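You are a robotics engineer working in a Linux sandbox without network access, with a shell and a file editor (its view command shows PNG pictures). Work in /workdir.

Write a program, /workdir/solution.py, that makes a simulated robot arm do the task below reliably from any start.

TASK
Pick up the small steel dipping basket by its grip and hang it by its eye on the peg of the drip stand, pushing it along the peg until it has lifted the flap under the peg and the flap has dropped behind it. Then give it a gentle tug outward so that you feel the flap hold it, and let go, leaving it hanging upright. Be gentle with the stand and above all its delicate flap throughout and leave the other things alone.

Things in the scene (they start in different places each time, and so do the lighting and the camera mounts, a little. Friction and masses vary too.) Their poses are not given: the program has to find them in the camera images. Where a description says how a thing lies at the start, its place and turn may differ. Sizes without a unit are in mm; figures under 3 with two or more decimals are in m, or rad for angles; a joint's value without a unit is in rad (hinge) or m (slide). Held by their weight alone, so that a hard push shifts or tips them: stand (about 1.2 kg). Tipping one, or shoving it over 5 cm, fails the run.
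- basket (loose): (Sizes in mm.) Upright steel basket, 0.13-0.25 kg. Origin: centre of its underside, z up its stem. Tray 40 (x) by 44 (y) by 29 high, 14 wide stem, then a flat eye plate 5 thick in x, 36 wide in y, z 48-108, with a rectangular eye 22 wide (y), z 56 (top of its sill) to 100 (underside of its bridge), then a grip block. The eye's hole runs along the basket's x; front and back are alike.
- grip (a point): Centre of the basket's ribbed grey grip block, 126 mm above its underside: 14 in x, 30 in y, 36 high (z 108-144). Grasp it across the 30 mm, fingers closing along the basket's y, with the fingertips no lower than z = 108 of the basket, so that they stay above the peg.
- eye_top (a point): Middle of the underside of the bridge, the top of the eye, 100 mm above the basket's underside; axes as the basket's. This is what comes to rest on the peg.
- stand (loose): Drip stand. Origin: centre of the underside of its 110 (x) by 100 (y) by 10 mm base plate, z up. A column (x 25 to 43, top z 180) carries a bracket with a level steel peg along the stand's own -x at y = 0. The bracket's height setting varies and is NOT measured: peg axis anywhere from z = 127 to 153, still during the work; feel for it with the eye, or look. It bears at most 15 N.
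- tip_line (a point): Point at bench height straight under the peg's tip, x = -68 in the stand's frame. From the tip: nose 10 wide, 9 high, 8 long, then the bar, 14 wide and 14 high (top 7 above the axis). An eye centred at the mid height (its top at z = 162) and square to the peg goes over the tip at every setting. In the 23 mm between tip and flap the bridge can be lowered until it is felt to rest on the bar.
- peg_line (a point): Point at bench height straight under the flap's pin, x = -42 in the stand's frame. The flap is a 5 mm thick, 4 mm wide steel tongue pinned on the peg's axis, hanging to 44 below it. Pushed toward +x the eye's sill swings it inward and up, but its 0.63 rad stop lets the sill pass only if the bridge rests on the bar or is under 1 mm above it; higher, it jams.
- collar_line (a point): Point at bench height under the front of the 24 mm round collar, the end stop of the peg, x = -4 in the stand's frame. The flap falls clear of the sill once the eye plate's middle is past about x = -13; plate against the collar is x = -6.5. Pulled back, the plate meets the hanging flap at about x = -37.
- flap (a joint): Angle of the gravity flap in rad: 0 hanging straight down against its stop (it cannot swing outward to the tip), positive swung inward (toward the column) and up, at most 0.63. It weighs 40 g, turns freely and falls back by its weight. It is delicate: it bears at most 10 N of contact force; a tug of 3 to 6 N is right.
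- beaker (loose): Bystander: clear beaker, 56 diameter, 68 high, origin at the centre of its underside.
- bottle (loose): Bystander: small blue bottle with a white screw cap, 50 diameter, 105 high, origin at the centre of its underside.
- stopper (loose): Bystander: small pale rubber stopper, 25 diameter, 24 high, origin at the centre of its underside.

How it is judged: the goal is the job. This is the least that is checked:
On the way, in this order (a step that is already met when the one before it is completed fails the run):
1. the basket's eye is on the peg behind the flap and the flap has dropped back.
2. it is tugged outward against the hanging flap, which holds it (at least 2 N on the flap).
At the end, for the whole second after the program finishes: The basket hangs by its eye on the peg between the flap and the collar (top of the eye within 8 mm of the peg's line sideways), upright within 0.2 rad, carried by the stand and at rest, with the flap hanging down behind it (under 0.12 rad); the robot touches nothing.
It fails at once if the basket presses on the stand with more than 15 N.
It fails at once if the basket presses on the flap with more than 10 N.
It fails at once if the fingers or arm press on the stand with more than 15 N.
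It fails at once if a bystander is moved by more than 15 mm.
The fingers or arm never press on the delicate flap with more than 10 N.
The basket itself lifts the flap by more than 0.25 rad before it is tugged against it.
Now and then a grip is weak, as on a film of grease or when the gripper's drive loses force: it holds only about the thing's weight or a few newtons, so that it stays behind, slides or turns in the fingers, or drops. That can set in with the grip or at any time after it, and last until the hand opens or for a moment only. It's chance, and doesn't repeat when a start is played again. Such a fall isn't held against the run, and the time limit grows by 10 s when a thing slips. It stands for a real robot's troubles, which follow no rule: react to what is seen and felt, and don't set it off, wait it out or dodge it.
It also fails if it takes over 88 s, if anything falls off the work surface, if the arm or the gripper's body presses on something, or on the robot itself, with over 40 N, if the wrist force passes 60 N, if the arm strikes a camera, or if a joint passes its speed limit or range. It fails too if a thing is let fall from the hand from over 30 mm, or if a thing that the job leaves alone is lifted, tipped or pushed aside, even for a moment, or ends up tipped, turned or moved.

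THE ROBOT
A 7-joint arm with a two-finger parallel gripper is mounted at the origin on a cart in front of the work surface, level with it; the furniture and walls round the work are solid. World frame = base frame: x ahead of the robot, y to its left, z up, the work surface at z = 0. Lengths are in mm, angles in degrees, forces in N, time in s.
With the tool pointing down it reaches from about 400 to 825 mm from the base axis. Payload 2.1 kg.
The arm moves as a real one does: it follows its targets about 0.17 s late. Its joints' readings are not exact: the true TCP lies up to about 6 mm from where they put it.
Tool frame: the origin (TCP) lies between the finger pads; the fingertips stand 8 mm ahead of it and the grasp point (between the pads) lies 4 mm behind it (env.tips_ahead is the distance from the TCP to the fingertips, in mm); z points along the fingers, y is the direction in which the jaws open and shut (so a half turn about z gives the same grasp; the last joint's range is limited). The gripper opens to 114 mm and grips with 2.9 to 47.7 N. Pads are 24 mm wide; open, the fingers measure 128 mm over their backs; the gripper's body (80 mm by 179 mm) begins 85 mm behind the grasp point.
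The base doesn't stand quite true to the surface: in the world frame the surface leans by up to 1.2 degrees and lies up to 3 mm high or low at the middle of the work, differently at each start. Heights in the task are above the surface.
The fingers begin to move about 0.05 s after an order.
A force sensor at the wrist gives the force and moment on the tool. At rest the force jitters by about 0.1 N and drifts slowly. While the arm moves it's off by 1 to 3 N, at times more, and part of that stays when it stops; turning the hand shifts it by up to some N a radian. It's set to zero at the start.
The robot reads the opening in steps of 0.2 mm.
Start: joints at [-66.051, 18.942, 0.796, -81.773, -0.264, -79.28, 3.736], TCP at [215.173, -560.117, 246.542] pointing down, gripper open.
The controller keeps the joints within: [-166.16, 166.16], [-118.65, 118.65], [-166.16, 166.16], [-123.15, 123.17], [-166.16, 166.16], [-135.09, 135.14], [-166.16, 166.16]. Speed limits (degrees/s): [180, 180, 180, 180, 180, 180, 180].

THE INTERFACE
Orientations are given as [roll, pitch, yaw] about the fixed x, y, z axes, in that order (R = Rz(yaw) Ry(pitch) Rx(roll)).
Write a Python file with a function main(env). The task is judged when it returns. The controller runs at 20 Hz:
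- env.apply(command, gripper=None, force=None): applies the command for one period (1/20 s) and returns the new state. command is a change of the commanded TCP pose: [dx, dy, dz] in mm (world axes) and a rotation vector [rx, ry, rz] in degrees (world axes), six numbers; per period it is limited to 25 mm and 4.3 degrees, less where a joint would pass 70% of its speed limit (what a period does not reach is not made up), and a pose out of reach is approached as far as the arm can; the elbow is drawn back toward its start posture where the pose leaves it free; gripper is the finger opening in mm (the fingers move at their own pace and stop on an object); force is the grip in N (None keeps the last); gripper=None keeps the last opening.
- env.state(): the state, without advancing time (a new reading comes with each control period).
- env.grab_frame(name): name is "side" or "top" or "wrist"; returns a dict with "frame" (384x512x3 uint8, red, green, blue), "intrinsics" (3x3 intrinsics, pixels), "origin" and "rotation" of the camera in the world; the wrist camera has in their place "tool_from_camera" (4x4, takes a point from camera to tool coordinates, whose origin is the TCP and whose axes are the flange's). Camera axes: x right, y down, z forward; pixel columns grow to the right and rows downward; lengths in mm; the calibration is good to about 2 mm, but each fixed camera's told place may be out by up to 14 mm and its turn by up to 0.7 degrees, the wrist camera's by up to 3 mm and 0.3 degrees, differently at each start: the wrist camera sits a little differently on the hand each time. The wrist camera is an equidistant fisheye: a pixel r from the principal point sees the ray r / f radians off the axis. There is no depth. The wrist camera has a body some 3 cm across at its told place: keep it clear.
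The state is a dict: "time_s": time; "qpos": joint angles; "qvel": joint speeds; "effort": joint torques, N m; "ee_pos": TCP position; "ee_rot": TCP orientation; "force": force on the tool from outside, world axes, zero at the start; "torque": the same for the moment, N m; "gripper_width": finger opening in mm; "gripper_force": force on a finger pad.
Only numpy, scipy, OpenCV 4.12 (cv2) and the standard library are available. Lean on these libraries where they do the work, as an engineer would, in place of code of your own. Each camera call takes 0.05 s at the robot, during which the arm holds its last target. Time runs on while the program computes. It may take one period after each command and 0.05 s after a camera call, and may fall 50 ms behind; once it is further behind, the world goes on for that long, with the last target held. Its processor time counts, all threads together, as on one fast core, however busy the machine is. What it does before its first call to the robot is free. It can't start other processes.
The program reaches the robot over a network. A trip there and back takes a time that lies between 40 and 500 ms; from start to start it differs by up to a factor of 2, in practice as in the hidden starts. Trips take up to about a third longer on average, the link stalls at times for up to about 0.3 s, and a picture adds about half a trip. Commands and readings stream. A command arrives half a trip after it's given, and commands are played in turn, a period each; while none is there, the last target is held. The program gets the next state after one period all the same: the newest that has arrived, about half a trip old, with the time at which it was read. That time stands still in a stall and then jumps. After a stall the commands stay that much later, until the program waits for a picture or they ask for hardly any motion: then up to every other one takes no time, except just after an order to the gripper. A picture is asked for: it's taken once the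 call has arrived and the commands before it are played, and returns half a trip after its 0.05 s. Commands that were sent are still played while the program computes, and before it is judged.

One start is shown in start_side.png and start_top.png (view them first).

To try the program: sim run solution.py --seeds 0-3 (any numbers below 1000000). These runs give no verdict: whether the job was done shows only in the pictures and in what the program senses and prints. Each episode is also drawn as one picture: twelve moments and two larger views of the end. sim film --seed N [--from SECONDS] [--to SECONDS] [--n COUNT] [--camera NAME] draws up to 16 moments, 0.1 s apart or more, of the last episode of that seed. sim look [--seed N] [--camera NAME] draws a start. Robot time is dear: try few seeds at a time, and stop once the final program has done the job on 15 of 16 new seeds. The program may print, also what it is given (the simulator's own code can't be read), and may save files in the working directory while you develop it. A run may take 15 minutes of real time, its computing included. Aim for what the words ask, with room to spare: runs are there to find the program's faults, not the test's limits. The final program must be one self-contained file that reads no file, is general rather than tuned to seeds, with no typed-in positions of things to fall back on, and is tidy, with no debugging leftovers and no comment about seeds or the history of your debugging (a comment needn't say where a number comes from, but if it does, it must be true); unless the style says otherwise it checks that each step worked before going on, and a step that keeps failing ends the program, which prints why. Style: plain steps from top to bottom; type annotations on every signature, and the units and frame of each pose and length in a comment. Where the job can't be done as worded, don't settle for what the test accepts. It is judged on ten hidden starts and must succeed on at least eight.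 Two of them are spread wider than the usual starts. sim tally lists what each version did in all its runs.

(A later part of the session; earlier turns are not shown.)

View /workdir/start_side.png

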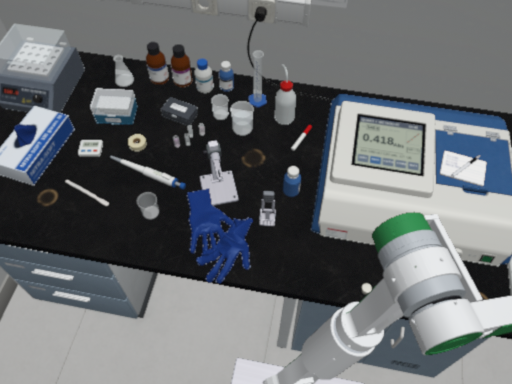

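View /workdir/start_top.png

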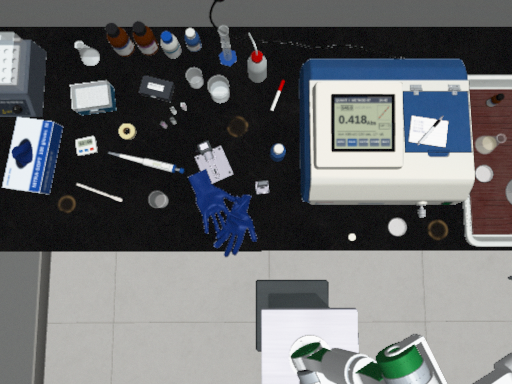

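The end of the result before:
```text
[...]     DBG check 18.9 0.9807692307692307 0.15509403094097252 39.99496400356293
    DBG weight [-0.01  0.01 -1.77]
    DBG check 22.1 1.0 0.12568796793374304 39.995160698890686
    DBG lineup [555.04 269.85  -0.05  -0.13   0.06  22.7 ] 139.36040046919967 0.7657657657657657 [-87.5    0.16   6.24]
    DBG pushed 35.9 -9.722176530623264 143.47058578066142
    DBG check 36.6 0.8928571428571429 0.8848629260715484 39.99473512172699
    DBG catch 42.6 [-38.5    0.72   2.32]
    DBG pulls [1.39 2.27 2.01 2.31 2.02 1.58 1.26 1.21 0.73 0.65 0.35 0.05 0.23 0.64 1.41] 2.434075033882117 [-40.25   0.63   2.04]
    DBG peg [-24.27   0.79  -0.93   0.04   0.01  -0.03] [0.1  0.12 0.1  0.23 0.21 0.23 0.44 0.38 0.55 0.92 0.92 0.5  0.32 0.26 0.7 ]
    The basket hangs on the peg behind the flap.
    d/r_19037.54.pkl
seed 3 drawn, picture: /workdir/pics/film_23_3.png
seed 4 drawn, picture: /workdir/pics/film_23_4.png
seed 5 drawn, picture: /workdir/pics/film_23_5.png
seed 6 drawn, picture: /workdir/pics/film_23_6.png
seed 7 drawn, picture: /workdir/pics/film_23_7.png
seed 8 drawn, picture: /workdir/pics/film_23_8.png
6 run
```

```bash
cd /workdir; cat > t7.py <<'E'
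import pickle,sys
from dev import *
np.set_printoptions(precision=2,suppress=True,linewidth=200)
rows=[]
for f in sys.argv[1:]:
    sh,log=pickle.load(open(f,'rb')); V=[View(s,s['state']) for s in sh]
    S,r=find_stand(V[:3]); S,r,_=fit([V[6]],STAND,S,r,(4,4,3,.3,.3,2,3),(8,4,2,2))
    CAP=Model(face(25,43,-12,12,180,1.5),[],[])
    for v,s in list(zip(V,sh))[6:]:
        F,_,q=fit([v],CAP,S,r,(4,4,.3,.1,.1,1,1),(10,5,2,2)); print(round(s['state']['time_s'],1),place(np.linalg.inv(S)@F,(34,0,180))-(34,0,180),q)
    g=np.array([[s['time_s'],s['gripper_force'],s['gripper_width']] for c,s in log]); m=(g[:,0]>19)&(g[:,0]<35); print(g[m,1].min(),g[m,2].min(),g[m,2].max())
    rows.append(np.hstack([cv2.resize(sh[i]['frame'][130:300,205:315,::-1],None,fx=4,fy=4,interpolation=2) for i in (4,6,7,8)]))
cv2.imwrite('v.png',np.vstack(rows))
E
python3 t7.py d/r_18961.02.pkl d/r_18962.71.pkl d/r_18848.35.pkl
```

View /workdir/v.png

```text
22.9 [-0.01 -0.    0.02] 1.0
36.1 [-0.35  0.87 -0.12] 1.0
37.3 [ 0.05  1.12 -0.08] 0.9722222222222222
39.9 [ 0.01  0.83 -0.04] 0.8611111111111112
42.6 [-0.33  0.92 -0.03] 0.9722222222222222
55.2 [-2.68  0.75 -0.09] 0.9444444444444444
39.699031971395016 29.784000000000002 29.784000000000002
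22.7 [-0.02 -0.    0.  ] 1.0
36.4 [-0.25  0.49  0.03] 1.0
40.0 [-0.33  0.52  0.07] 1.0
42.8 [-0.21  0.53 -0.01] 1.0
44.2 [-0.66  1.01  0.1 ] 1.0
56.5 [-3.34  0.23  0.09] 1.0
9.908070713281631 29.784000000000002 29.988
22.4 [ 0.02 -0.05 -0.08] 1.0
35.3 [-0.99  1.19 -0.09] 0.9166666666666666
47.5 [-3.71  0.66 -0.09] 0.8333333333333334
39.790279967710376 29.784000000000002 29.784000000000002
```

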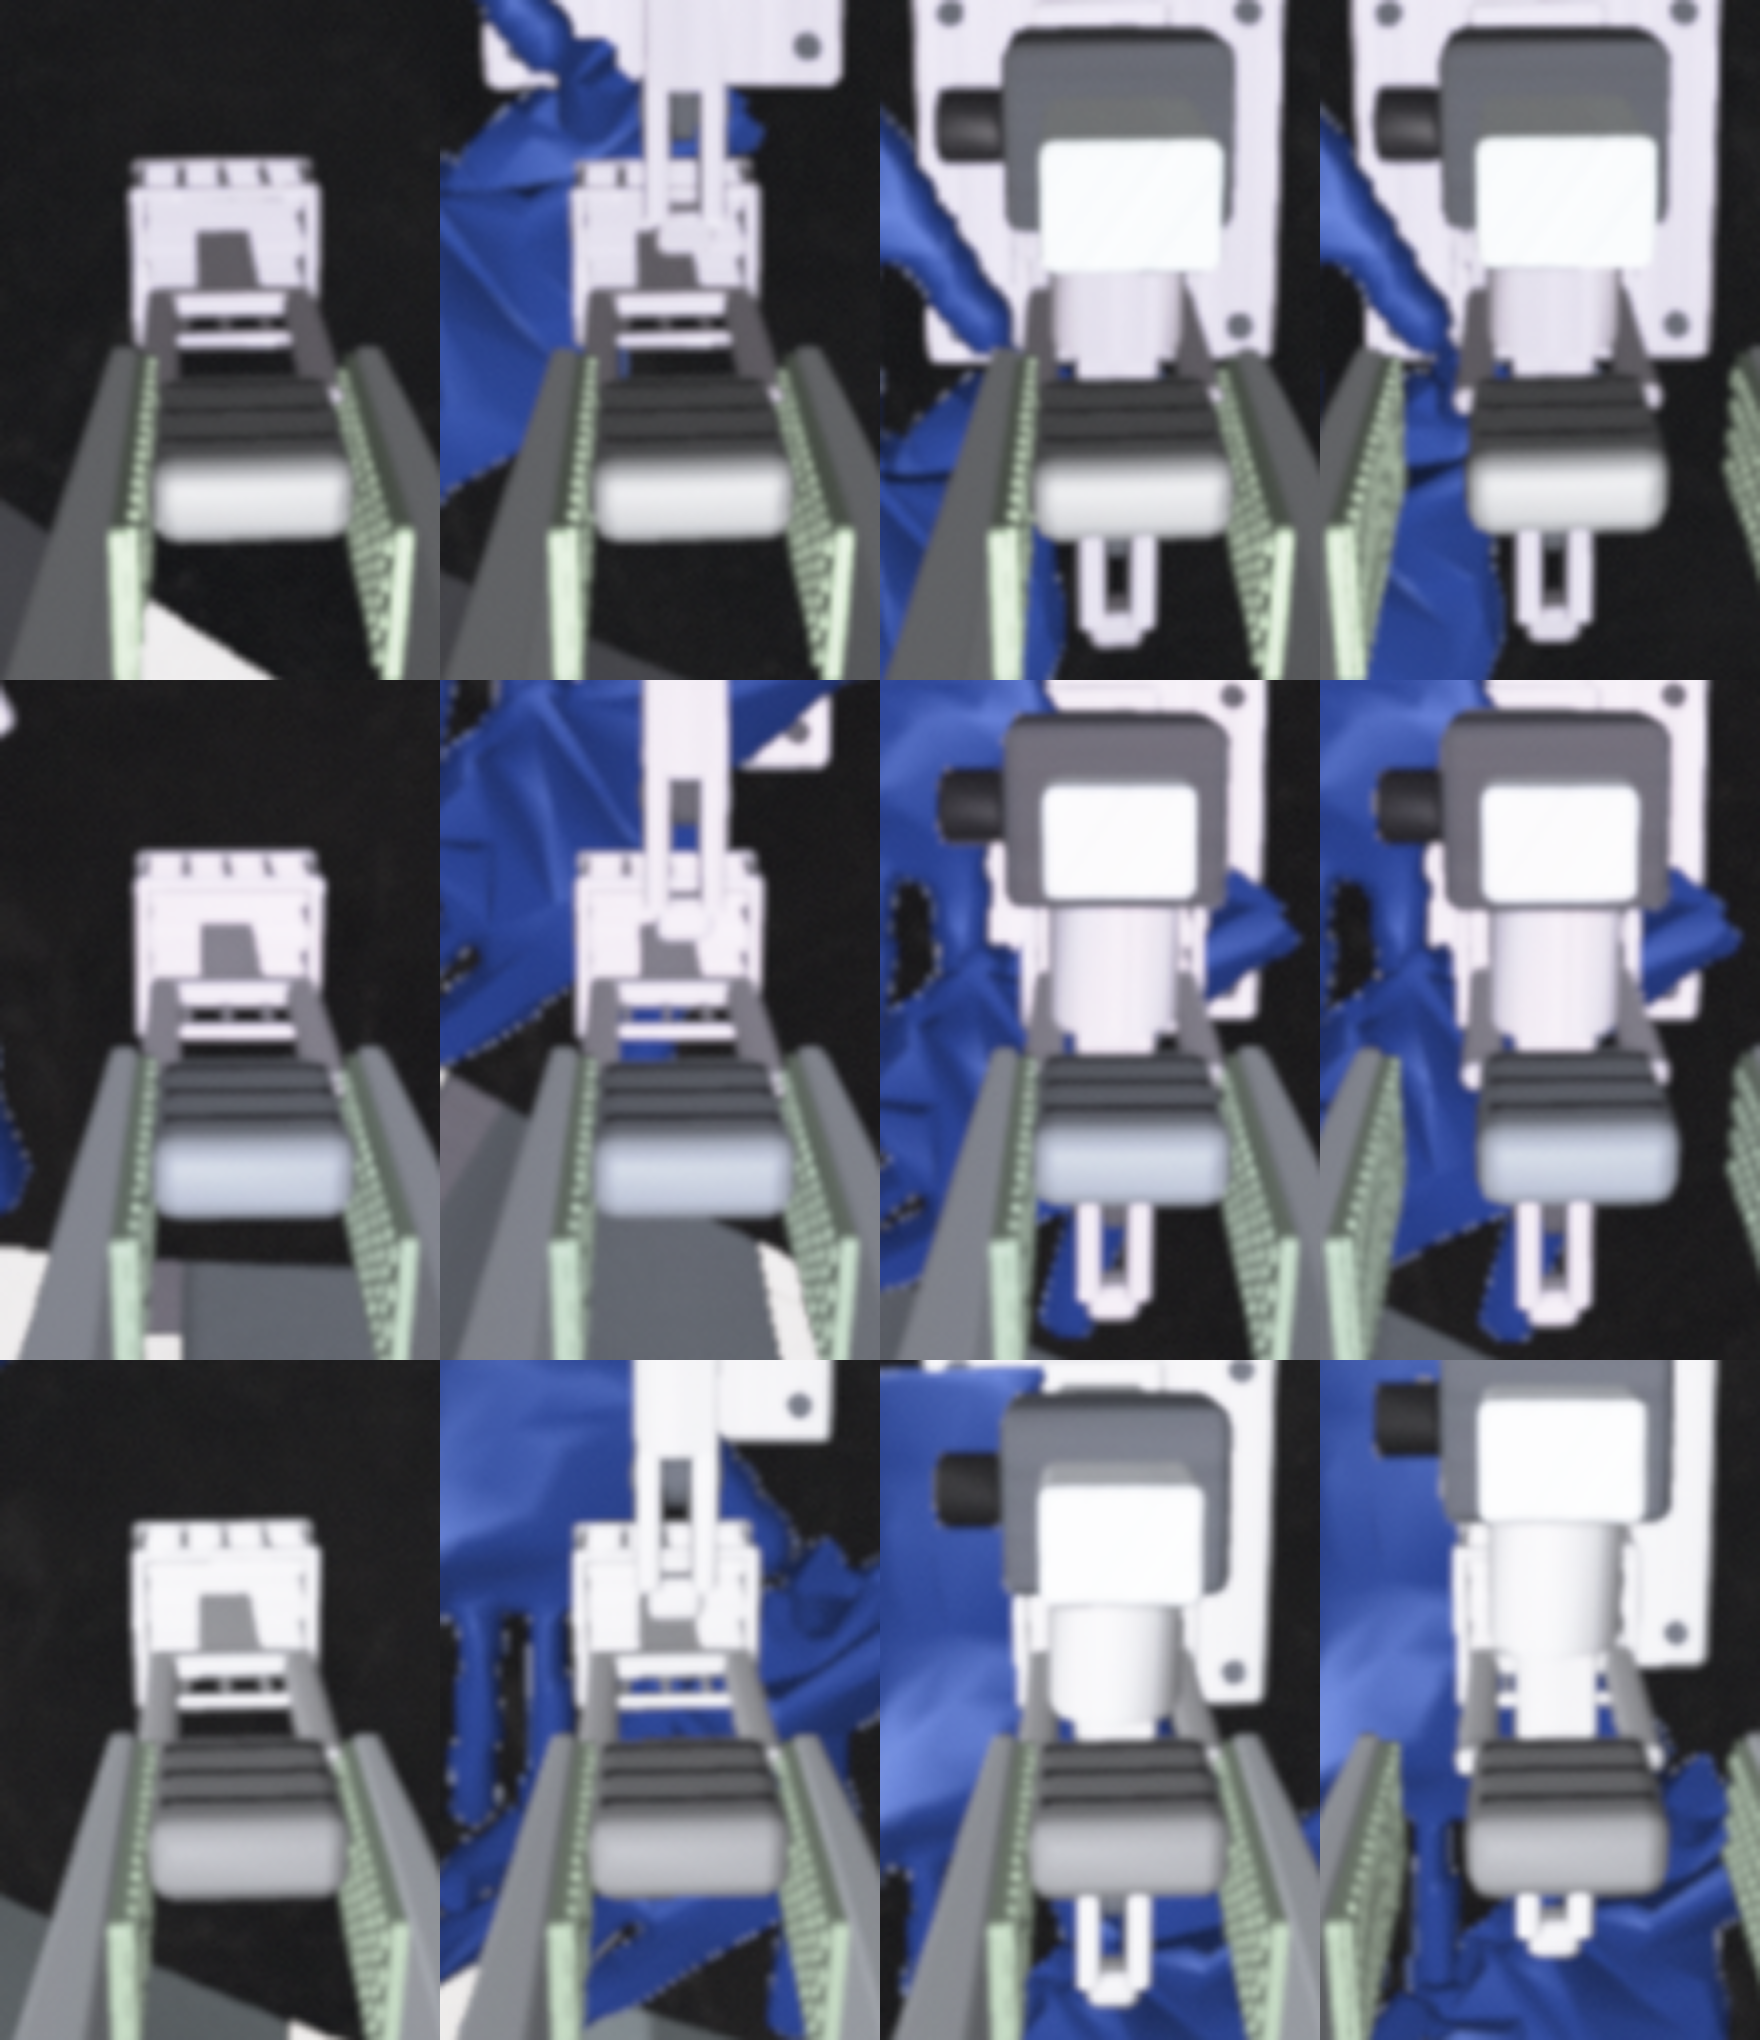

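```bash
cd /workdir; python3 - <<'E'
s=open('dev.py').read()
def rep(a,b,n=1):
    global s
    assert a in s,a
    s=s.replace(a,b)
def between(a,b,new):
    global s
    i=s.index(a); j=s.index(b,i); s=s[:i]+new+s[j:]
rep("from collections import deque\n","from collections import deque\nfrom dataclasses import dataclass\n")
between("STAND = Model(","\n\n# ---------------------------------------------------------------- seeing",'''COLUMN_TOP = face(25, 43, -12, 12, 180, 1.5)
BAR_AND_NOSE = [(-58, -7, -8, -7, 7), (-8, 7, -58, 7, 7), (-68, 3, -68, -3, 4)]
SLOT = reverse(face(-60, -38, -2.7, 2.7, 7, 1.5))
STAND = Model(COLUMN_TOP, BAR_AND_NOSE + SLOT, [])
COLUMN = Model(COLUMN_TOP, [], [])  # what shows of the stand with the basket on it

GRIP_TOP = face(-6.5, 6.5, -14.5, 14.5, 143, 2)
BACK_ENDS = [(-6.5, 12.5, -6.5, 8.5, 143), (-6.5, -8.5, -6.5, -12.5, 143)]  # beside the bright bar
SHOULDERS = [line for y0, y1, inner in ((15, 18, 0), (-18, -15, 2))
             for side, line in enumerate(face(-2.5, 2.5, y0, y1, 108, 0.5)) if side != inner]
SILL = face(-2.5, 2.5, -11, 11, 56, 1)
TRAY_RIM = face(-20, 20, -22, 22, 29, 13)
GRIP_AND_POSTS = [((-7, -15, 108.5), (7, 15, 140)),
                  ((-2.5, 11.5, 57), (2.5, 18, 107)), ((-2.5, -18, 57), (2.5, -11.5, 107))]
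BASKET = Model(GRIP_TOP + SHOULDERS + SILL, [], GRIP_AND_POSTS)
WHOLE_BASKET = Model(GRIP_TOP + SHOULDERS + SILL + TRAY_RIM, [], [])    # for the search
GRIP = Model(GRIP_TOP[:3] + BACK_ENDS + SHOULDERS, [], GRIP_AND_POSTS)  # what shows on the peg
''')
between("def peg_frame(","def eye_at(",'''@dataclass
class Stand:
    """What is known of the stand; it is corrected whenever the stand is seen or felt."""

    frame: Array  # pose in mm, world
    rise: float   # mm, stand frame: z of the peg's axis

    @property
    def peg(self) -> Array:
        """The peg frame (mm, world)."""
        over_flap = place(self.frame, (FLAP_X, 0, self.rise + 7))
        return pose(over_flap, (0, 0, heading(self.frame))) @ pose((-FLAP_X, 0, 0))

    def follow(self, view: View) -> None:
        """Allow for the stand having slid, from the top of its column in a close picture."""
        frame, _, matched = fit([view], COLUMN, self.frame, self.rise,
                                (4, 4, 0.1, 0.05, 0.05, 0.2, 1), reaches=(12, 6, 3, 2))
        print("DBG follow", place(np.linalg.inv(self.frame), frame[:3, 3]), matched)
        if matched > 0.6:
            self.frame = frame


def tool_for(peg: Array, hold: Array, eye: Any, lean: float = 0) -> Array:
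    """Tool pose (mm, world) that puts the top of the eye at `eye` (mm, peg frame).

    `lean` (degrees) tilts the basket's top toward the column. `hold`, here and below, is the
    basket's pose in the tool frame (mm).
    """
    return peg @ pose(eye, (180, lean, 0)) @ pose(-place(hold, EYE_TOP))


''')
between("def find_stand(","def find_on_bench",'''def find_stand(views: list[View]) -> Stand:
    """Find the stand, whose peg points to the robot's side of the bench."""
    frame, rise, score = search(views, STAND, range(-40, 101, 5), [(0, 130), (0, 140), (0, 150)])
    frame, rise, matched = fit(views, STAND, frame, rise, (4, 4, 4, 0.3, 0.3, 4, 8))
    if score < 0.35 or matched < 0.45:
        raise Trouble("the stand is not to be seen")
    return Stand(frame, rise)


''')
rep("views: list[View], stand: Array) -> Array","views: list[View], stand: Stand) -> Array")
rep("place(np.linalg.inv(stand), np.dstack","place(np.linalg.inv(stand.frame), np.dstack")
rep("yaws = heading(stand) +","yaws = heading(stand.frame) +")
rep("def find_on_peg(arm: Arm, peg: Array)","def find_on_peg(arm: Arm, stand: Stand)")
rep("    view = arm.look()\n    fits = [","    view = arm.look()\n    stand.follow(view)\n    peg = stand.peg\n    fits = [")
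between("    moved = view.project(","        raise Trouble(\"the basket has slipped",'''    before, after = place(expected, model.base), place(found, model.base)
    moved = (view.project(after) - view.project(before))[model.base[:, 2] != 108, 1]  # pixel rows
    print("DBG check", round(arm.states[-1]["time_s"], 1), round(matched, 2), np.abs(moved).max().round(2), arm.mean("gripper_force", 3).round())
    if matched < 0.5 or np.abs(moved).max() > SLIP_PIXELS:
''')
between("def line_up(","def let_go(",'''def line_up(arm: Arm, hold: Array, stand: Stand) -> None:
    """Carry the basket before the peg's tip and align the two as seen in one picture."""
    arm.glide(pose(24 * UP) @ arm.target)
    x, y, _ = eye_at(stand.peg, hold, arm.target)  # mm, peg frame
    if x > ENTRY_X - 15 and abs(y) > 15:           # beside the stand: go round the tip
        arm.glide(pose(stand.peg[:3, 0] * (ENTRY_X - 30 - x)) @ arm.target)
    for _ in range(3):
        arm.glide(tool_for(stand.peg, hold, (ENTRY_X, 0, ENTRY_Z)), speed=70)
        view = check_hold(arm, hold, BASKET)
        frame, rise, matched = fit([view], STAND, stand.frame, stand.rise,
                                   (4, 4, 3, 0.3, 0.3, 2, 3), reaches=(8, 4, 2, 2))
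        if matched < 0.45:
            continue
        stand.frame, stand.rise = frame, rise
        _, aside, above = eye_at(stand.peg, hold, view.tool)
        print("DBG lineup", pp(frame), round(rise, 1), round(matched, 2), eye_at(stand.peg, hold, view.tool))
        if abs(aside) < 2 and abs(above - ENTRY_Z) < 5:
            arm.tare = arm.mean("force", 5)
            arm.glide(tool_for(stand.peg, hold, (TIP_X - 10, 0, ENTRY_Z)))
            return
    raise Trouble("the eye does not line up with the peg")


def slide(arm: Arm, hold: Array, stand: Stand, goal: float, behind_flap: bool) -> None:
    """Move the eye inward to x = `goal` (mm, peg frame) or to an obstacle, resting on the bar.

    The bridge comes down on the way: a moving arm touches softly, whereas the joints' friction
    makes a standing one press hard.
    """
    peg = stand.peg
    x, _, z = eye_at(peg, hold, arm.target)  # mm, peg frame
    felt_x, felt_z = None, 0.0               # mm, peg frame: where the bar was last felt
    for _ in range(round(22 / PERIOD)):
        along, aside, support = arm.force() @ peg[:3, :3]
        real_x, _, real_z = eye_at(peg, hold, arm.tool())
        blocked = np.hypot(min(along, 0), aside / 2) > BLOCKED_FORCE + 0.25 * max(support, 0)
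        if blocked or (real_x > goal - 0.8 and felt_x is not None):
            print("DBG slid", round(arm.states[-1]["time_s"], 1), blocked, round(real_x, 1), round(felt_z, 1), arm.force() @ peg[:3, :3])
            arm.step(tool_for(peg, hold, (real_x, 0, z)))
            stand.rise += felt_z
            return
        if support > REST_FORCE / 2 and real_x > TIP_X:
            z = real_z if felt_x is None else z
            felt_x, felt_z = real_x, real_z
        excess = 0.0 if felt_x is None else np.clip(support - REST_FORCE, -3, 5)
        z += HEIGHT_RATE * excess * PERIOD
        if felt_x is None and x > BAR_X and real_z - z < 2:
            z -= LANDING_SPEED * PERIOD
        if z < -8:
            raise Trouble("the bridge found no bar to rest on")
        on_bar = felt_x is not None and real_x - felt_x < 5
        if x - real_x < 7 and (on_bar or behind_flap or x < NO_JAM_X):
            speed = 10 if x < BAR_X else 4 if felt_x is None else 6  # mm/s
            x = min(x + speed * PERIOD, goal)
        arm.step(tool_for(peg, hold, (x, 0, z + HEIGHT_GIVE * excess)))
        if VERBOSE > 1: TRACE("push", arm, peg, hold)
    raise Trouble("the basket makes no headway along the peg")


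def push_past_flap(arm: Arm, hold: Array, stand: Stand) -> None:
    """Push the eye along the peg, lifting the flap, and see that it got to where the flap drops."""
    slide(arm, hold, stand, PAST_FLAP_X, behind_flap=False)
    x, _, z = eye_at(stand.peg, hold, arm.target)  # mm, peg frame
    if x < BAR_X:
        arm.glide(tool_for(stand.peg, hold, (ENTRY_X, 0, z)))
        raise Trouble("the eye met the peg's tip")
    if x > FLAP_FALLS_X:
        arm.glide(tool_for(stand.peg, hold, (x, 0, CLEARANCE)))
    view = check_hold(arm, hold, GRIP)
    stand.follow(view)
    short = FLAP_FALLS_X - eye_at(stand.peg, hold, view.tool)[0]  # mm
    if short > 0:
        raise Trouble(f"the basket stopped {short:.0f} mm short of clearing the flap")


def tug(arm: Arm, hold: Array, stand: Stand) -> None:
    """Pull the sill outward against the flap until the flap is felt to hold.

    Unloaded, the stand slides under a smaller pull than the tug, so the bridge presses it down
    meanwhile. The basket starts leaning and swings upright: the bridge then rubs inward, and
    its friction takes none of the pull off the flap.
    """
    peg = stand.peg
    upright_tare = arm.mean("force", 5)
    sill, z, lean = CATCH_X + 4.0, float(CLEARANCE), TUG_LEAN  # mm, peg frame; degrees

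    def leaning(sill: float, z: float, lean: float) -> Array:
        return tool_for(peg, hold, (sill + SILL_DROP * np.sin(np.radians(lean)), 0, z), lean)

    arm.glide(leaning(sill, z, lean), speed=18)
    arm.settle()
    tare_per_degree = (arm.mean("force", 5) - upright_tare) / TUG_LEAN
    print("DBG tare", tare_per_degree * TUG_LEAN @ peg[:3, :3])
    pulls, landed, held = deque([0.0], maxlen=4), False, 0.0
    while held < TUG_FORCE and lean < 5 and sill > CATCH_X - 7 and z > -3.5:
        arm.tare = upright_tare + lean * tare_per_degree
        pull, _, support = arm.force() @ peg[:3, :3]
        pulls.append(pull)
        held = max(held, min(pulls))
        if support > 1 and not landed:
            landed, z = True, eye_at(peg, hold, arm.tool())[2]
        excess = np.clip(support - STEADYING_FORCE, -5, 5) if landed else 0.0
        z += (HEIGHT_RATE * excess if landed else -LANDING_SPEED) * PERIOD
        wanted = np.clip(0.75 * support, 1.5, TUG_FORCE + 0.8)  # N
        sill -= np.clip(0.5 * (wanted - pull), -2, 2) * PERIOD
        lean += SWING_SPEED * PERIOD
        arm.step(leaning(sill, z + HEIGHT_GIVE * excess, lean))
        TRACE("tug %.1f %.1f" % (lean, sill), arm, peg, hold)
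    arm.tare = upright_tare
    print("DBG tug", round(arm.states[-1]["time_s"], 1), round(held, 2), round(lean, 1), round(sill, 1), round(z, 1), round(support, 1))
    arm.glide(tool_for(peg, hold, (CATCH_X + 6, 0, CLEARANCE)))
    if held < LEAST_TUG:
        raise Trouble(f"the flap was not felt to hold (a pull of {held:.1f} N)")
    print(f"The flap held a pull of {held:.1f} N.")


''')
between("def hang_basket(","def main(",'''def look_around(arm: Arm, stand: Stand) -> list[View]:
    """Rise clear of the stand and picture the bench under the hand from two places."""
    above = np.array([*arm.target[:2, 3], 250])  # mm, world
    views = []
    for position in (above, above - 70 * stand.peg[:3, 0]):
        arm.glide(pointing_down(position, heading(arm.target)))
        views.append(arm.look())
    return views


def hang_basket(arm: Arm) -> None:
    """The whole job; after a slip or a failed check the basket is set down and gripped anew."""
    views = survey(arm)
    stand = find_stand(views)
    arm.step(arm.target, OPEN_WIDTH)
    hanging, weight, tugged = None, WEIGHT_RANGE[0], False
    for _ in range(ATTEMPTS):
        basket = find_on_bench(arm, views, stand) if hanging is None else hanging
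        try:
            if hanging is None:
                hold = grasp(arm, basket, heading(basket), BASKET)
                weight = lift(arm, hold)
                line_up(arm, hold, stand)
            else:
                hold = grasp(arm, basket, heading(stand.frame), GRIP)
                arm.tare[2] -= weight
                arm.glide(pose(0.7 * UP) @ arm.target)
            push_past_flap(arm, hold, stand)
            tug(arm, hold, stand)
            tugged = True
            slide(arm, hold, stand, HANG_X, behind_flap=True)
        except Trouble as trouble:
            print(f"At {arm.states[-1]['time_s']:.1f} s {trouble}; setting it down.")

        x, y, _ = place(np.linalg.inv(stand.peg), arm.target[:3, 3])  # mm, peg frame
        over_peg = x > TIP_X and abs(y) < 10
        underside = stand.peg[2, 3] - EYE_TOP[2] if over_peg else basket[2, 3]  # mm, world
        let_go(arm, underside + GRASP_Z - 5)
        hanging = find_on_peg(arm, stand) if over_peg else None
        if hanging is None:
            views = look_around(arm, stand)
        elif tugged:
            x, y, _ = place(np.linalg.inv(stand.peg) @ hanging, EYE_TOP)
            if CATCH_X - 3 < x < 0 and abs(y) < 7:
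                arm.glide(pose(70 * UP) @ arm.target)
                arm.settle()
                print("The basket hangs on the peg behind the flap.")
                return
        tugged = False
    raise Trouble(f"the basket could not be hung in {ATTEMPTS} attempts")


''')
between("LANDING_SPEED =","\n\n# -----",'''LANDING_SPEED = 2.5         # mm/s, of the bridge coming down on the bar
HEIGHT_GIVE = 0.15          # mm the bridge is raised per N that it presses too hard
HEIGHT_RATE = 0.12          # mm/s per N, likewise
REST_FORCE = 2.0            # N, of the bridge on the bar while sliding
BLOCKED_FORCE = 1.6         # N against the push, beyond the bar's friction

TUG_FORCE = 3.2             # N, felt at the wrist
LEAST_TUG = 2.3             # N, enough if the stand starts to slide
STEADYING_FORCE = 5.5       # N, of the bridge on the bar during the tug
TUG_LEAN = -7.0             # degrees, of the basket at the start of the tug
SWING_SPEED = 1.6           # degrees/s
SILL_DROP = 47              # mm from the top of the eye down to where the flap bears
''')
rep("-88, 7 ","-88, 9 ")
open('dev.py','w').write(s)
E
sh go.sh 3,6 1 | cut -c1-170
```

```text
seed 3: ran (49.57 s, 1.12 s of it while the program computed)
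  peaks (forces smoothed over 0.04 s; joint_speed as a share of its limit): {'wrist_N': 6.59, 'joint_speed': 0.2}
  printed:
    DBG bench [432.94 163.45  -4.17  -0.24  -0.39  34.43] 0.8412698412698413
    DBG hold [ 0.87  1.69 22.96  0.01  0.92  0.27] 0.9615384615384616 -0.63894152581724 114.97337414643934
    DBG check 18.5 0.98 0.04 40.0
    DBG weight [ 0.12  0.16 -2.42]
    DBG check 22.0 1.0 0.21 40.0
    DBG lineup [643.48 265.86  -2.28  -0.17  -0.22  37.52] 132.4 0.66 [-90.31   1.03  11.25]
    DBG slid 34.6 False -9.5 0.1 [-0.39 -0.07  3.07]
    DBG check 35.4 1.0 0.08 40.0
    DBG follow [-1.74  0.72  0.01] 0.75
    DBG tare [ 0.21  0.06 -2.23]
    tug -6.8 -33.1 38.06 [-38.67  -0.     1.75] [-38.92  -0.47   1.96] [-0.07  0.07 -0.08]
    tug -6.7 -33.2 38.16 [-38.62   0.     1.5 ] [-38.97  -0.58   1.96] [-0.07  0.17 -0.08]
    tug -6.5 -33.2 38.26 [-38.57  -0.     1.25] [-39.07  -0.64   1.97] [-0.06  0.08  0.04]
    tug -6.4 -33.3 38.36 [-38.52  -0.     1.  ] [-40.19  -0.36   1.82] [-0.05  0.15  0.16]
    tug -6.2 -33.4 38.46 [-38.46  -0.     0.75] [-40.41  -0.19   2.06] [-0.17  0.56 -0.02]
    tug -6.0 -33.5 38.56 [-38.42  -0.     0.5 ] [-39.67  -0.22   2.05] [-0.04 -0.13  0.09]
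    tug -5.9 -33.5 38.66 [-38.36   0.     0.25] [-39.23  -0.2    1.53] [-0.14 -0.31 -0.04]
    tug -5.7 -33.6 38.75 [-38.32  -0.     0.  ] [-38.96  -0.2    1.05] [-0.07  0.02 -0.39]
    tug -5.6 -33.7 38.86 [-38.26  -0.    -0.25] [-38.75  -0.25   0.56] [-0.17  0.11 -0.43]
    tug -5.4 -33.8 38.96 [-38.22  -0.    -0.5 ] [-38.64  -0.32   0.22] [-0.28  0.35 -0.23]
    tug -5.2 -33.9 39.06 [-38.18   0.    -0.75] [-38.55  -0.42  -0.03] [-0.18  0.27 -0.26]
    tug -5.1 -34.0 39.16 [-38.13  -0.    -1.  ] [-38.53  -0.51  -0.3 ] [-0.06  0.15 -0.21]
    tug -4.9 -34.0 39.26 [-38.08  -0.    -1.25] [-38.51  -0.64  -0.53] [ 0.12  0.02 -0.25]
    tug -4.8 -34.1 39.36 [-38.02  -0.    -1.5 ] [-38.41  -0.75  -0.63] [ 0.09  0.07 -0.13]
    tug -4.6 -34.2 39.45 [-37.96  -0.    -1.75] [-38.24  -0.77  -0.67] [-0.07  0.16  0.24]
    tug -4.4 -34.3 39.56 [-37.91  -0.    -2.  ] [-38.    -0.67  -0.72] [-0.31  0.02  0.84]
    tug -4.3 -34.4 39.66 [-37.87  -0.    -1.41] [-37.81  -0.64  -0.75] [-0.49  0.23  1.56]
    tug -4.1 -34.5 39.75 [-37.84  -0.    -1.34] [-37.67  -0.61  -0.79] [-0.8   0.16  2.47]
    tug -4.0 -34.6 39.86 [-37.86  -0.    -1.23] [-37.58  -0.59  -0.8 ] [-1.01  0.12  3.13]
    tug -3.8 -34.8 39.96 [-37.89  -0.    -1.24] [-37.57  -0.59  -0.8 ] [-0.88  0.03  3.04]
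    tug -3.6 -34.9 40.06 [-37.92  -0.    -1.27] [-37.6   -0.58  -0.81] [-0.73 -0.16  3.09]
    tug -3.5 -35.1 40.16 [-37.93  -0.    -1.29] [-37.59  -0.57  -0.8 ] [-0.6  -0.42  3.23]
    tug -3.3 -35.2 40.26 [-37.96   0.    -1.28] [-37.61  -0.57  -0.82] [-0.55 -0.38  3.45]
    tug -3.2 -35.4 40.36 [-37.98  -0.    -1.29] [-37.61  -0.56  -0.83] [-0.42 -0.47  3.47]
    tug -3.0 -35.5 40.45 [-38.   -0.   -1.3] [-37.62  -0.55  -0.83] [-0.35 -0.54  3.73]
    tug -2.8 -35.7 40.56 [-38.03   0.    -1.27] [-37.61  -0.56  -0.83] [-0.45 -0.73  4.02]
    tug -2.7 -35.9 40.66 [-38.08  -0.    -1.26] [-37.61  -0.57  -0.83] [-0.55 -0.66  4.25]
    tug -2.5 -36.1 40.76 [-38.13  -0.    -1.24] [-37.61  -0.56  -0.84] [-0.46 -0.57  4.49]
    tug -2.4 -36.3 40.86 [-38.19  -0.    -1.22] [-37.62  -0.59  -0.82] [-0.41 -0.37  4.78]
    tug -2.2 -36.5 40.95 [-38.26  -0.    -1.17] [-37.62  -0.57  -0.83] [-0.18 -0.41  5.07]
    tug -2.0 -36.7 41.06 [-38.33  -0.    -1.16] [-37.61  -0.56  -0.83] [-0.34 -0.46  5.02]
    tug -1.9 -36.9 41.16 [-38.39  -0.    -1.16] [-37.62  -0.57  -0.84] [-0.42 -0.56  5.19]
    tug -1.7 -37.1 41.26 [-38.46  -0.    -1.14] [-37.62  -0.57  -0.83] [-0.34 -0.6   5.29]
    tug -1.6 -37.3 41.36 [-38.53  -0.    -1.12] [-37.63  -0.58  -0.83] [-0.39 -0.65  5.43]
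    tug -1.4 -37.5 41.46 [-38.6   -0.    -1.11] [-37.63  -0.58  -0.83] [-0.54 -0.61  5.54]
    tug -1.2 -37.7 41.56 [-38.67  -0.    -1.09] [-37.6   -0.55  -0.82] [-0.44 -0.41  5.63]
    tug -1.1 -37.9 41.66 [-38.74  -0.    -1.1 ] [-37.57  -0.54  -0.79] [ 0.21 -0.5   5.36]
    tug -0.9 -38.0 41.76 [-38.79  -0.    -1.16] [-37.57  -0.51  -0.79] [ 0.3  -0.62  4.99]
    tug -0.8 -38.2 41.86 [-38.82  -0.    -1.22] [-37.57  -0.49  -0.78] [ 0.82 -0.99  4.79]
    tug -0.6 -38.3 41.96 [-38.82  -0.    -1.25] [-37.57  -0.45  -0.78] [ 1.43 -1.06  4.71]
    tug -0.4 -38.4 42.06 [-38.78   0.    -1.26] [-37.57  -0.43  -0.77] [ 2.02 -0.92  4.69]
    tug -0.3 -38.5 42.16 [-38.72  -0.    -1.26] [-37.54  -0.36  -0.76] [ 2.49 -1.15  4.68]
    tug -0.1 -38.5 42.26 [-38.63  -0.    -1.3 ] [-37.68  -0.12  -0.78] [ 2.76 -1.14  4.5 ]
    tug 0.0 -38.6 42.36 [-38.53  -0.    -1.29] [-37.94   0.22  -0.8 ] [ 2.7  -0.91  4.97]
    tug 0.2 -38.6 42.45 [-38.45   0.    -1.23] [-37.88   0.24  -0.77] [ 3.15 -0.91  5.05]
    tug 0.4 -38.6 42.56 [-38.35  -0.    -1.24] [-37.81   0.26  -0.79] [ 3.17 -1.06  5.18]
    tug 0.5 -38.7 42.66 [-38.25   0.    -1.19] [-37.71   0.29  -0.77] [ 3.29 -0.81  5.6 ]
    tug 0.7 -38.7 42.76 [-38.16  -0.    -1.17] [-37.58   0.33  -0.75] [ 3.46 -0.92  5.5 ]
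    tug 0.8 -38.7 42.86 [-38.05  -0.    -1.21] [-37.46   0.36  -0.74] [ 3.6  -1.03  5.21]
    DBG tug 42.9 3.29 0.8 -38.7 -1.2 5.3
    The flap held a pull of 3.3 N.
    DBG slid 44.6 False -24.8 -0.4 [-0.85  0.65  3.76]
    DBG follow [-0.14 -0.2   0.01] 0.8611111111111112
    DBG peg [-24.18   1.31  -0.13  -0.33  -1.11  -0.06] [0.05 0.   0.13 0.13 0.19 0.37 0.29 0.29 0.68 1.   1.   0.65 0.48 0.37 0.28]
    The basket hangs on the peg behind the flap.
    d/r_19291.97.pkl
seed 6: ran (74.98 s, 1.31 s of it while the program computed)
  peaks (forces smoothed over 0.04 s; joint_speed as a share of its limit): {'wrist_N': 5.96, 'joint_speed': 0.2}
  printed:
    DBG bench [438.28 120.8    7.44   0.13   1.48   2.44] 0.8412698412698413
    DBG hold [-0.38  2.52 23.41  0.31 -1.35  0.34] 0.9615384615384616 0.007707863337898024 115.39606212858561
    DBG check 18.4 0.98 0.83 26.0
    DBG weight [-0.21 -0.17 -1.72]
    DBG check 21.8 0.94 1.43 26.0
    DBG lineup [514.57 244.36   3.74   0.14   0.11  30.81] 157.5 0.92 [-89.02   0.85   7.69]
    DBG slid 38.4 False -9.7 -2.5 [-0.24 -0.01  1.63]
    DBG check 39.1 0.95 0.67 26.0
    DBG follow [-0.52  0.39  0.01] 1.0
    DBG tare [ 0.66 -0.09 -1.46]
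    tug -6.8 -33.1 42.0 [-38.67  -0.     1.75] [-38.69  -0.     2.08] [-0.04  0.03 -0.15]
    tug -6.7 -33.1 42.1 [-38.62  -0.     1.5 ] [-38.72  -0.     2.08] [-0.09  0.03 -0.16]
    tug -6.5 -33.2 42.2 [-38.56  -0.     1.25] [-38.75  -0.     2.07] [ 0.1  -0.04 -0.25]
    tug -6.4 -33.3 42.3 [-38.5  -0.    1. ] [-39.06   0.01   2.06] [ 0.21  0.15 -0.29]
    tug -6.2 -33.4 42.4 [-38.43  -0.     0.75] [-40.02  -0.     1.75] [ 0.24 -0.09 -0.25]
    tug -6.0 -33.4 42.5 [-38.37  -0.     0.5 ] [-40.31   0.01   1.16] [-0.11 -0.16 -0.28]
    tug -5.9 -33.5 42.59 [-38.32  -0.     0.25] [-39.92   0.01   0.95] [-0.25 -0.01 -0.59]
    tug -5.7 -33.6 42.7 [-38.28  -0.    -0.  ] [-39.2   -0.01   0.87] [-0.14 -0.14 -0.35]
    tug -5.6 -33.7 42.8 [-38.23  -0.    -0.25] [-38.69  -0.03   0.83] [ 0.03 -0.13  0.31]
    tug -5.4 -33.8 42.9 [-38.17  -0.    -0.5 ] [-38.33  -0.05   0.79] [-0.3  -0.18  0.67]
    tug -5.2 -33.8 43.0 [-38.14  -0.    -0.75] [-38.05  -0.06   0.72] [-0.58 -0.09  1.51]
    tug -5.1 -33.9 43.1 [-38.11  -0.     0.11] [-37.76  -0.08   0.63] [-0.51 -0.06  2.3 ]
    tug -4.9 -34.1 43.2 [-38.09  -0.     0.17] [-37.55  -0.07   0.49] [-0.45 -0.1   2.71]
    tug -4.8 -34.2 43.3 [-38.08  -0.     0.2 ] [-37.49  -0.06   0.36] [-0.15 -0.07  2.89]
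    tug -4.6 -34.3 43.4 [-38.05  -0.     0.14] [-37.5   -0.06   0.38] [ 0.25 -0.31  2.4 ]
    tug -4.4 -34.4 43.49 [-37.99  -0.     0.04] [-37.49  -0.07   0.39] [ 0.31 -0.34  2.35]
    tug -4.3 -34.4 43.59 [-37.94  -0.     0.  ] [-37.49  -0.08   0.38] [ 0.18 -0.23  2.25]
    tug -4.1 -34.5 43.59 [-37.88  -0.    -0.06] [-37.49  -0.08   0.38] [ 0.3  -0.17  2.19]
    tug -4.0 -34.6 43.8 [-37.81   0.    -0.09] [-37.73  -0.06   0.26] [ 0.25 -0.11  2.31]
    tug -3.8 -34.6 43.89 [-37.75  -0.    -0.1 ] [-37.82  -0.05   0.21] [ 0.24 -0.12  2.58]
    tug -3.6 -34.7 43.99 [-37.71  -0.    -0.1 ] [-37.9   -0.06   0.17] [ 0.01 -0.16  2.67]
    tug -3.5 -34.8 44.1 [-37.67  -0.    -0.14] [-38.02  -0.05   0.12] [ 0.3  -0.36  2.61]
    tug -3.3 -34.9 44.2 [-37.62  -0.    -0.17] [-38.16  -0.05   0.04] [ 0.18 -0.43  2.69]
    tug -3.2 -35.0 44.3 [-37.58  -0.    -0.21] [-38.29  -0.04  -0.04] [ 0.2  -0.31  2.39]
    tug -3.0 -35.1 44.4 [-37.53  -0.    -0.27] [-38.29  -0.04  -0.08] [-0.04 -0.24  2.49]
    tug -2.8 -35.2 44.5 [-37.5   -0.    -0.26] [-38.14   0.02  -0.1 ] [-0.24 -0.09  2.71]
    tug -2.7 -35.3 44.6 [-37.49  -0.    -0.3 ] [-37.97   0.04  -0.11] [-0.38 -0.17  2.61]
    tug -2.5 -35.4 44.7 [-37.47  -0.    -0.35] [-37.79   0.08  -0.12] [-0.31 -0.2   2.55]
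    tug -2.4 -35.5 44.8 [-37.45  -0.    -0.4 ] [-37.65   0.11  -0.16] [-0.35 -0.36  2.48]
    tug -2.2 -35.6 44.9 [-37.42  -0.    -0.42] [-37.53   0.12  -0.16] [-0.31 -0.15  2.68]
    tug -2.0 -35.7 45.0 [-37.41  -0.    -0.44] [-37.44   0.11  -0.16] [-0.45 -0.22  2.7 ]
    tug -1.9 -35.9 45.1 [-37.4   -0.    -0.49] [-37.47   0.1   -0.28] [-0.27 -0.32  2.5 ]
    tug -1.7 -36.0 45.2 [-37.37  -0.    -0.55] [-37.44   0.11  -0.34] [-0.05 -0.06  2.44]
    tug -1.6 -36.1 45.29 [-37.33  -0.    -0.58] [-37.46   0.1   -0.38] [-0.1  -0.26  2.28]
    tug -1.4 -36.1 45.4 [-37.29  -0.    -0.65] [-37.4    0.11  -0.4 ] [-0.11 -0.14  2.17]
    tug -1.2 -36.2 45.5 [-37.25  -0.    -0.71] [-37.42   0.09  -0.46] [-0.02 -0.17  2.  ]
    tug -1.1 -36.3 45.59 [-37.19   0.    -0.76] [-37.42   0.08  -0.49] [-0.09 -0.03  2.24]
    tug -0.9 -36.4 45.7 [-37.15  -0.    -0.77] [-37.33   0.08  -0.5 ] [-0.11  0.09  2.25]
    tug -0.8 -36.5 45.8 [-37.11  -0.    -0.81] [-37.3    0.07  -0.54] [-0.14  0.14  2.29]
    tug -0.6 -36.6 45.9 [-37.07  -0.    -0.86] [-37.25   0.05  -0.57] [-0.12 -0.03  2.2 ]
    tug -0.4 -36.7 46.0 [-37.02  -0.    -0.9 ] [-37.2    0.03  -0.62] [-0.14  0.04  2.25]
    tug -0.3 -36.8 46.1 [-36.98  -0.    -0.94] [-37.16   0.03  -0.64] [-0.16  0.05  2.11]
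    tug -0.1 -36.8 46.2 [-36.94  -0.    -0.99] [-37.13   0.02  -0.7 ] [-0.03  0.    2.15]
    tug 0.0 -36.9 46.3 [-36.89  -0.    -1.02] [-37.11   0.    -0.75] [-0.16 -0.12  2.16]
    tug 0.2 -37.0 46.4 [-36.85  -0.    -1.05] [-37.05  -0.01  -0.78] [-0.3   0.03  2.22]
    tug 0.4 -37.1 46.49 [-36.81  -0.    -1.1 ] [-37.02  -0.03  -0.83] [-0.15  0.02  2.14]
    tug 0.5 -37.2 46.6 [-36.76  -0.    -1.15] [-36.98  -0.02  -0.88] [ 0.05 -0.06  2.17]
    tug 0.7 -37.3 46.7 [-36.71  -0.    -1.19] [-36.92  -0.04  -0.92] [-0.08 -0.06  2.19]
    tug 0.8 -37.4 46.8 [-36.67  -0.    -1.24] [-36.89  -0.03  -0.96] [-0.36 -0.06  2.04]
    tug 1.0 -37.5 46.9 [-36.63  -0.    -1.29] [-36.86  -0.04  -1.02] [-0.02 -0.24  1.85]
    tug 1.2 -37.5 46.99 [-36.57   0.    -1.36] [-36.81  -0.05  -1.05] [-0.04 -0.36  1.84]
    tug 1.3 -37.6 47.08 [-36.52  -0.    -1.4 ] [-36.77  -0.05  -1.08] [-0.24 -0.32  1.88]
    tug 1.5 -37.7 47.2 [-36.48  -0.    -1.48] [-36.72  -0.04  -1.14] [-0.36 -0.3   1.68]
    tug 1.6 -37.8 47.3 [-36.44  -0.    -1.54] [-36.67  -0.06  -1.18] [-0.17 -0.17  1.55]
    tug 1.8 -37.9 47.39 [-36.39  -0.    -1.6 ] [-36.63  -0.06  -1.23] [-0.07 -0.06  1.56]
    tug 2.0 -37.9 47.5 [-36.34  -0.    -1.61] [-36.56  -0.04  -1.28] [-0.11 -0.16  1.76]
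    tug 2.1 -38.0 47.6 [-36.28  -0.    -1.64] [-36.55  -0.06  -1.36] [-0.1  -0.21  1.84]
    tug 2.3 -38.1 47.7 [-36.23  -0.    -1.67] [-36.48  -0.04  -1.41] [-0.11 -0.34  1.93]
    tug 2.4 -38.2 47.8 [-36.18  -0.    -1.71] [-36.45  -0.05  -1.47] [-0.07 -0.43  1.78]
    tug 2.6 -38.3 47.9 [-36.13   0.    -1.79] [-36.37  -0.04  -1.52] [ 0.03 -0.42  1.81]
    tug 2.8 -38.3 47.99 [-36.07  -0.    -1.82] [-36.35  -0.05  -1.58] [ 0.09 -0.36  1.73]
    tug 2.9 -38.4 48.1 [-36.01  -0.    -1.88] [-36.27  -0.04  -1.6 ] [ 0.06 -0.24  1.73]
    tug 3.1 -38.5 48.2 [-35.95  -0.    -1.9 ] [-36.24  -0.04  -1.64] [ 0.1  -0.15  1.85]
    tug 3.2 -38.5 48.3 [-35.89  -0.    -1.93] [-36.16  -0.03  -1.66] [-0.19 -0.14  1.8 ]
    tug 3.4 -38.6 48.4 [-35.85  -0.    -2.02] [-36.11  -0.02  -1.71] [-0.2  -0.12  1.59]
    tug 3.6 -38.7 48.5 [-35.8   -0.    -2.08] [-36.07  -0.04  -1.76] [-0.09 -0.03  1.76]
    tug 3.7 -38.8 48.6 [-35.75  -0.    -2.09] [-36.    -0.03  -1.81] [-0.    0.03  1.81]
    tug 3.9 -38.9 48.7 [-35.69  -0.    -2.14] [-35.94  -0.03  -1.84] [0.06 0.03 1.66]
    tug 4.0 -38.9 48.8 [-35.63  -0.    -2.2 ] [-35.9   -0.01  -1.91] [ 0.15 -0.04  1.56]
    tug 4.2 -39.0 48.9 [-35.57  -0.    -2.29] [-35.85  -0.02  -1.96] [-0.   -0.11  1.32]
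    tug 4.4 -39.1 49.0 [-35.52  -0.    -2.35] [-35.79   0.01  -2.01] [-0.09 -0.22  1.29]
    tug 4.5 -39.2 49.1 [-35.46  -0.    -2.41] [-35.72   0.    -2.04] [ 0.05 -0.01  1.3 ]
    tug 4.7 -39.2 49.2 [-35.41  -0.    -2.46] [-35.69  -0.01  -2.1 ] [-0.09 -0.23  1.43]
    tug 4.8 -39.3 49.3 [-35.35  -0.    -2.5 ] [-35.62   0.    -2.15] [ 0.01 -0.32  1.42]
    tug 5.0 -39.4 49.4 [-35.3   -0.    -2.56] [-35.58  -0.01  -2.24] [ 0.13 -0.24  1.34]
    DBG tug 49.4 0.26 5.0 -39.4 -1.9 1.3
    At 49.7 s the flap was not felt to hold (a pull of 0.3 N); setting it down.
    DBG follow [ 0.27 -0.08  0.01] 1.0
    DBG peg [-30.39   0.54  -0.62   0.18  -0.71   0.09] [0.04 0.06 0.19 0.19 0.42 0.39 0.35 1.   1.   0.87 0.65 0.5  0.45 0.47 0.43]
    DBG hold [ 0.95 -0.29 23.41  0.17  0.73 -0.45] 0.8 -0.7590170135291738 115.41975489282343
    DBG slid 59.5 False -9.7 -1.2 [-0.36 -0.14  2.5 ]
    DBG check 60.3 0.7 0.16 40.0
    DBG follow [-0.82  0.09  0.01] 1.0
    DBG tare [ 0.49  0.08 -1.33]
    tug -6.8 -33.1 63.06 [-38.67  -0.     1.75] [-38.73  -0.     2.04] [ 0.07 -0.02 -0.12]
    tug -6.7 -33.1 63.15 [-38.62   0.     1.5 ] [-38.75  -0.02   2.06] [-0.01  0.03 -0.16]
    tug -6.5 -33.2 63.25 [-38.56   0.     1.25] [-38.78  -0.02   2.06] [-0.02  0.05 -0.09]
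    tug -6.4 -33.3 63.35 [-38.51   0.     1.  ] [-38.94  -0.01   2.06] [ 0.1   0.17 -0.11]
    tug -6.2 -33.4 63.46 [-38.44   0.     0.75] [-40.01   0.     1.75] [ 0.27  0.17 -0.38]
    tug -6.0 -33.4 63.56 [-38.38   0.     0.5 ] [-40.27   0.03   1.14] [-0.12  0.14 -0.37]
    tug -5.9 -33.5 63.66 [-38.33   0.     0.25] [-39.58   0.02   1.08] [-0.1   0.01  0.02]
    tug -5.7 -33.6 63.75 [-38.27   0.     0.  ] [-39.11   0.01   0.91] [-0.08  0.09 -0.16]
    tug -5.6 -33.7 63.85 [-38.22  -0.    -0.25] [-38.78   0.02   0.66] [-0.19  0.15 -0.14]
    tug -5.4 -33.7 63.95 [-38.17  -0.    -0.5 ] [-38.57   0.02   0.42] [-0.08 -0.02 -0.36]
    tug -5.2 -33.8 64.06 [-38.12   0.    -0.75] [-38.37  -0.     0.24] [-0.04 -0.26 -0.31]
    tug -5.1 -33.9 64.16 [-38.07   0.    -1.  ] [-38.14  -0.02   0.2 ] [-0.04  0.05  0.55]
    tug -4.9 -34.0 64.26 [-38.02   0.    -0.54] [-37.95  -0.03   0.15] [-0.44  0.05  1.33]
    tug -4.8 -34.1 64.36 [-37.98  -0.    -0.49] [-37.78  -0.04   0.1 ] [-0.57  0.18  1.94]
    tug -4.6 -34.2 64.46 [-37.97  -0.    -0.43] [-37.62  -0.08   0.05] [-0.7   0.07  2.64]
    tug -4.4 -34.3 64.56 [-37.97   0.    -0.37] [-37.61  -0.07   0.06] [-0.58  0.19  2.97]
    tug -4.3 -34.5 64.66 [-37.99   0.    -0.38] [-37.61  -0.05   0.04] [-0.69  0.26  3.05]
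    tug -4.1 -34.6 64.76 [-38.01  -0.    -0.37] [-37.63  -0.06   0.04] [-0.67  0.04  3.41]
    tug -4.0 -34.8 64.86 [-38.04  -0.    -0.37] [-37.63  -0.06   0.03] [-0.67  0.02  3.56]
    tug -3.8 -35.0 64.95 [-38.07   0.    -0.37] [-37.63  -0.06   0.02] [-0.42  0.01  3.82]
    tug -3.6 -35.1 65.06 [-38.1   -0.    -0.39] [-37.63  -0.06   0.03] [-0.37 -0.12  3.7 ]
    tug -3.5 -35.3 65.16 [-38.12   0.    -0.4 ] [-37.64  -0.06   0.03] [-0.37 -0.27  4.15]
    tug -3.3 -35.4 65.26 [-38.16   0.    -0.36] [-37.66  -0.05   0.01] [-0.17 -0.09  4.2 ]
    tug -3.2 -35.6 65.36 [-38.19  -0.    -0.37] [-37.66  -0.05   0.01] [-0.15 -0.27  4.38]
    tug -3.0 -35.8 65.46 [-38.23   0.    -0.33] [-37.66  -0.04   0.01] [ 0.04 -0.2   4.62]
    tug -2.8 -35.9 65.56 [-38.27   0.    -0.32] [-37.67  -0.06   0.  ] [-0.09  0.05  4.59]
    tug -2.7 -36.1 65.66 [-38.32   0.    -0.34] [-37.68  -0.05  -0.02] [-0.04  0.09  4.7 ]
    tug -2.5 -36.3 65.76 [-38.37   0.    -0.31] [-37.65  -0.05   0.  ] [-0.   -0.16  5.15]
    tug -2.4 -36.5 65.85 [-38.43  -0.    -0.25] [-37.65  -0.05  -0.  ] [-0.21 -0.15  5.37]
    tug -2.2 -36.7 65.96 [-38.5   -0.    -0.24] [-37.66  -0.05  -0.01] [-0.24 -0.1   5.38]
    tug -2.0 -36.9 66.06 [-38.57  -0.    -0.24] [-37.65  -0.07   0.01] [-0.16 -0.06  5.4 ]
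    tug -1.9 -37.1 66.16 [-38.64  -0.    -0.22] [-37.65  -0.06   0.  ] [-0.22 -0.02  5.56]
    tug -1.7 -37.3 66.26 [-38.71   0.    -0.2 ] [-37.66  -0.06  -0.  ] [-0.38  0.02  5.67]
    tug -1.6 -37.5 66.35 [-38.78   0.    -0.19] [-37.65  -0.06   0.01] [-0.25  0.17  5.67]
    tug -1.4 -37.7 66.45 [-38.85  -0.    -0.2 ] [-37.65  -0.06   0.01] [-0.04  0.01  5.64]
    tug -1.2 -37.9 66.56 [-38.91  -0.    -0.2 ] [-37.66  -0.07   0.02] [0.06 0.11 5.63]
    tug -1.1 -38.1 66.65 [-38.98   0.    -0.2 ] [-37.66  -0.05   0.02] [-0.09 -0.04  5.48]
    tug -0.9 -38.3 66.76 [-39.05  -0.    -0.22] [-37.65  -0.05   0.02] [-0.03 -0.11  5.45]
    tug -0.8 -38.5 66.86 [-39.12  -0.    -0.22] [-37.66  -0.05   0.03] [-0.12  0.02  5.58]
    tug -0.6 -38.7 66.95 [-39.19   0.    -0.2 ] [-37.65  -0.06   0.04] [-0.13 -0.1   5.69]
    tug -0.4 -38.9 67.06 [-39.26   0.    -0.18] [-37.66  -0.05   0.05] [ 0.07 -0.14  5.67]
    tug -0.3 -39.1 67.16 [-39.32   0.    -0.19] [-37.68  -0.05   0.04] [ 0.09 -0.06  5.66]
    tug -0.1 -39.3 67.26 [-39.39  -0.    -0.19] [-37.69  -0.04   0.07] [-0.04 -0.04  5.63]
    tug 0.0 -39.5 67.36 [-39.46   0.    -0.2 ] [-37.64  -0.06   0.08] [ 0.1  -0.07  5.51]
    tug 0.2 -39.7 67.46 [-39.51   0.    -0.23] [-37.72  -0.05   0.09] [ 0.67 -0.09  5.13]
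    tug 0.4 -39.8 67.55 [-39.52   0.    -0.32] [-37.78  -0.04   0.1 ] [ 1.39 -0.07  4.5 ]
    tug 0.5 -39.9 67.65 [-39.48   0.    -0.4 ] [-37.85  -0.04   0.11] [ 2.11 -0.15  4.19]
    tug 0.7 -39.9 67.76 [-39.39   0.    -0.48] [-37.9   -0.03   0.13] [ 2.83 -0.19  3.91]
    tug 0.8 -39.9 67.86 [-39.26  -0.    -0.5 ] [-37.97  -0.05   0.12] [ 3.09 -0.16  4.15]
    tug 1.0 -39.9 67.96 [-39.13  -0.    -0.46] [-38.23   0.01   0.13] [ 3.28 -0.18  4.63]
    tug 1.2 -40.0 68.06 [-39.01   0.    -0.36] [-38.53   0.07   0.12] [ 3.27 -0.12  5.13]
    DBG tug 68.1 3.26 1.2 -40.0 -0.3 5.1
    The flap held a pull of 3.3 N.
    DBG slid 70.2 False -24.7 0.1 [-0.18  0.2   1.12]
    DBG follow [-0.11  0.01  0.01] 1.0
    DBG peg [-24.74  -1.82   0.41   0.3    0.74  -0.46] [0.09 0.04 0.1  0.1  0.16 0.4  0.39 0.35 0.81 1.   1.   0.65 0.61 0.53 0.53]
    The basket hangs on the peg behind the flap.
    d/r_19352.64.pkl
seed 3 drawn, picture: /workdir/pics/film_25_3.png
seed 6 drawn, picture: /workdir/pics/film_25_6.png
2 run
```

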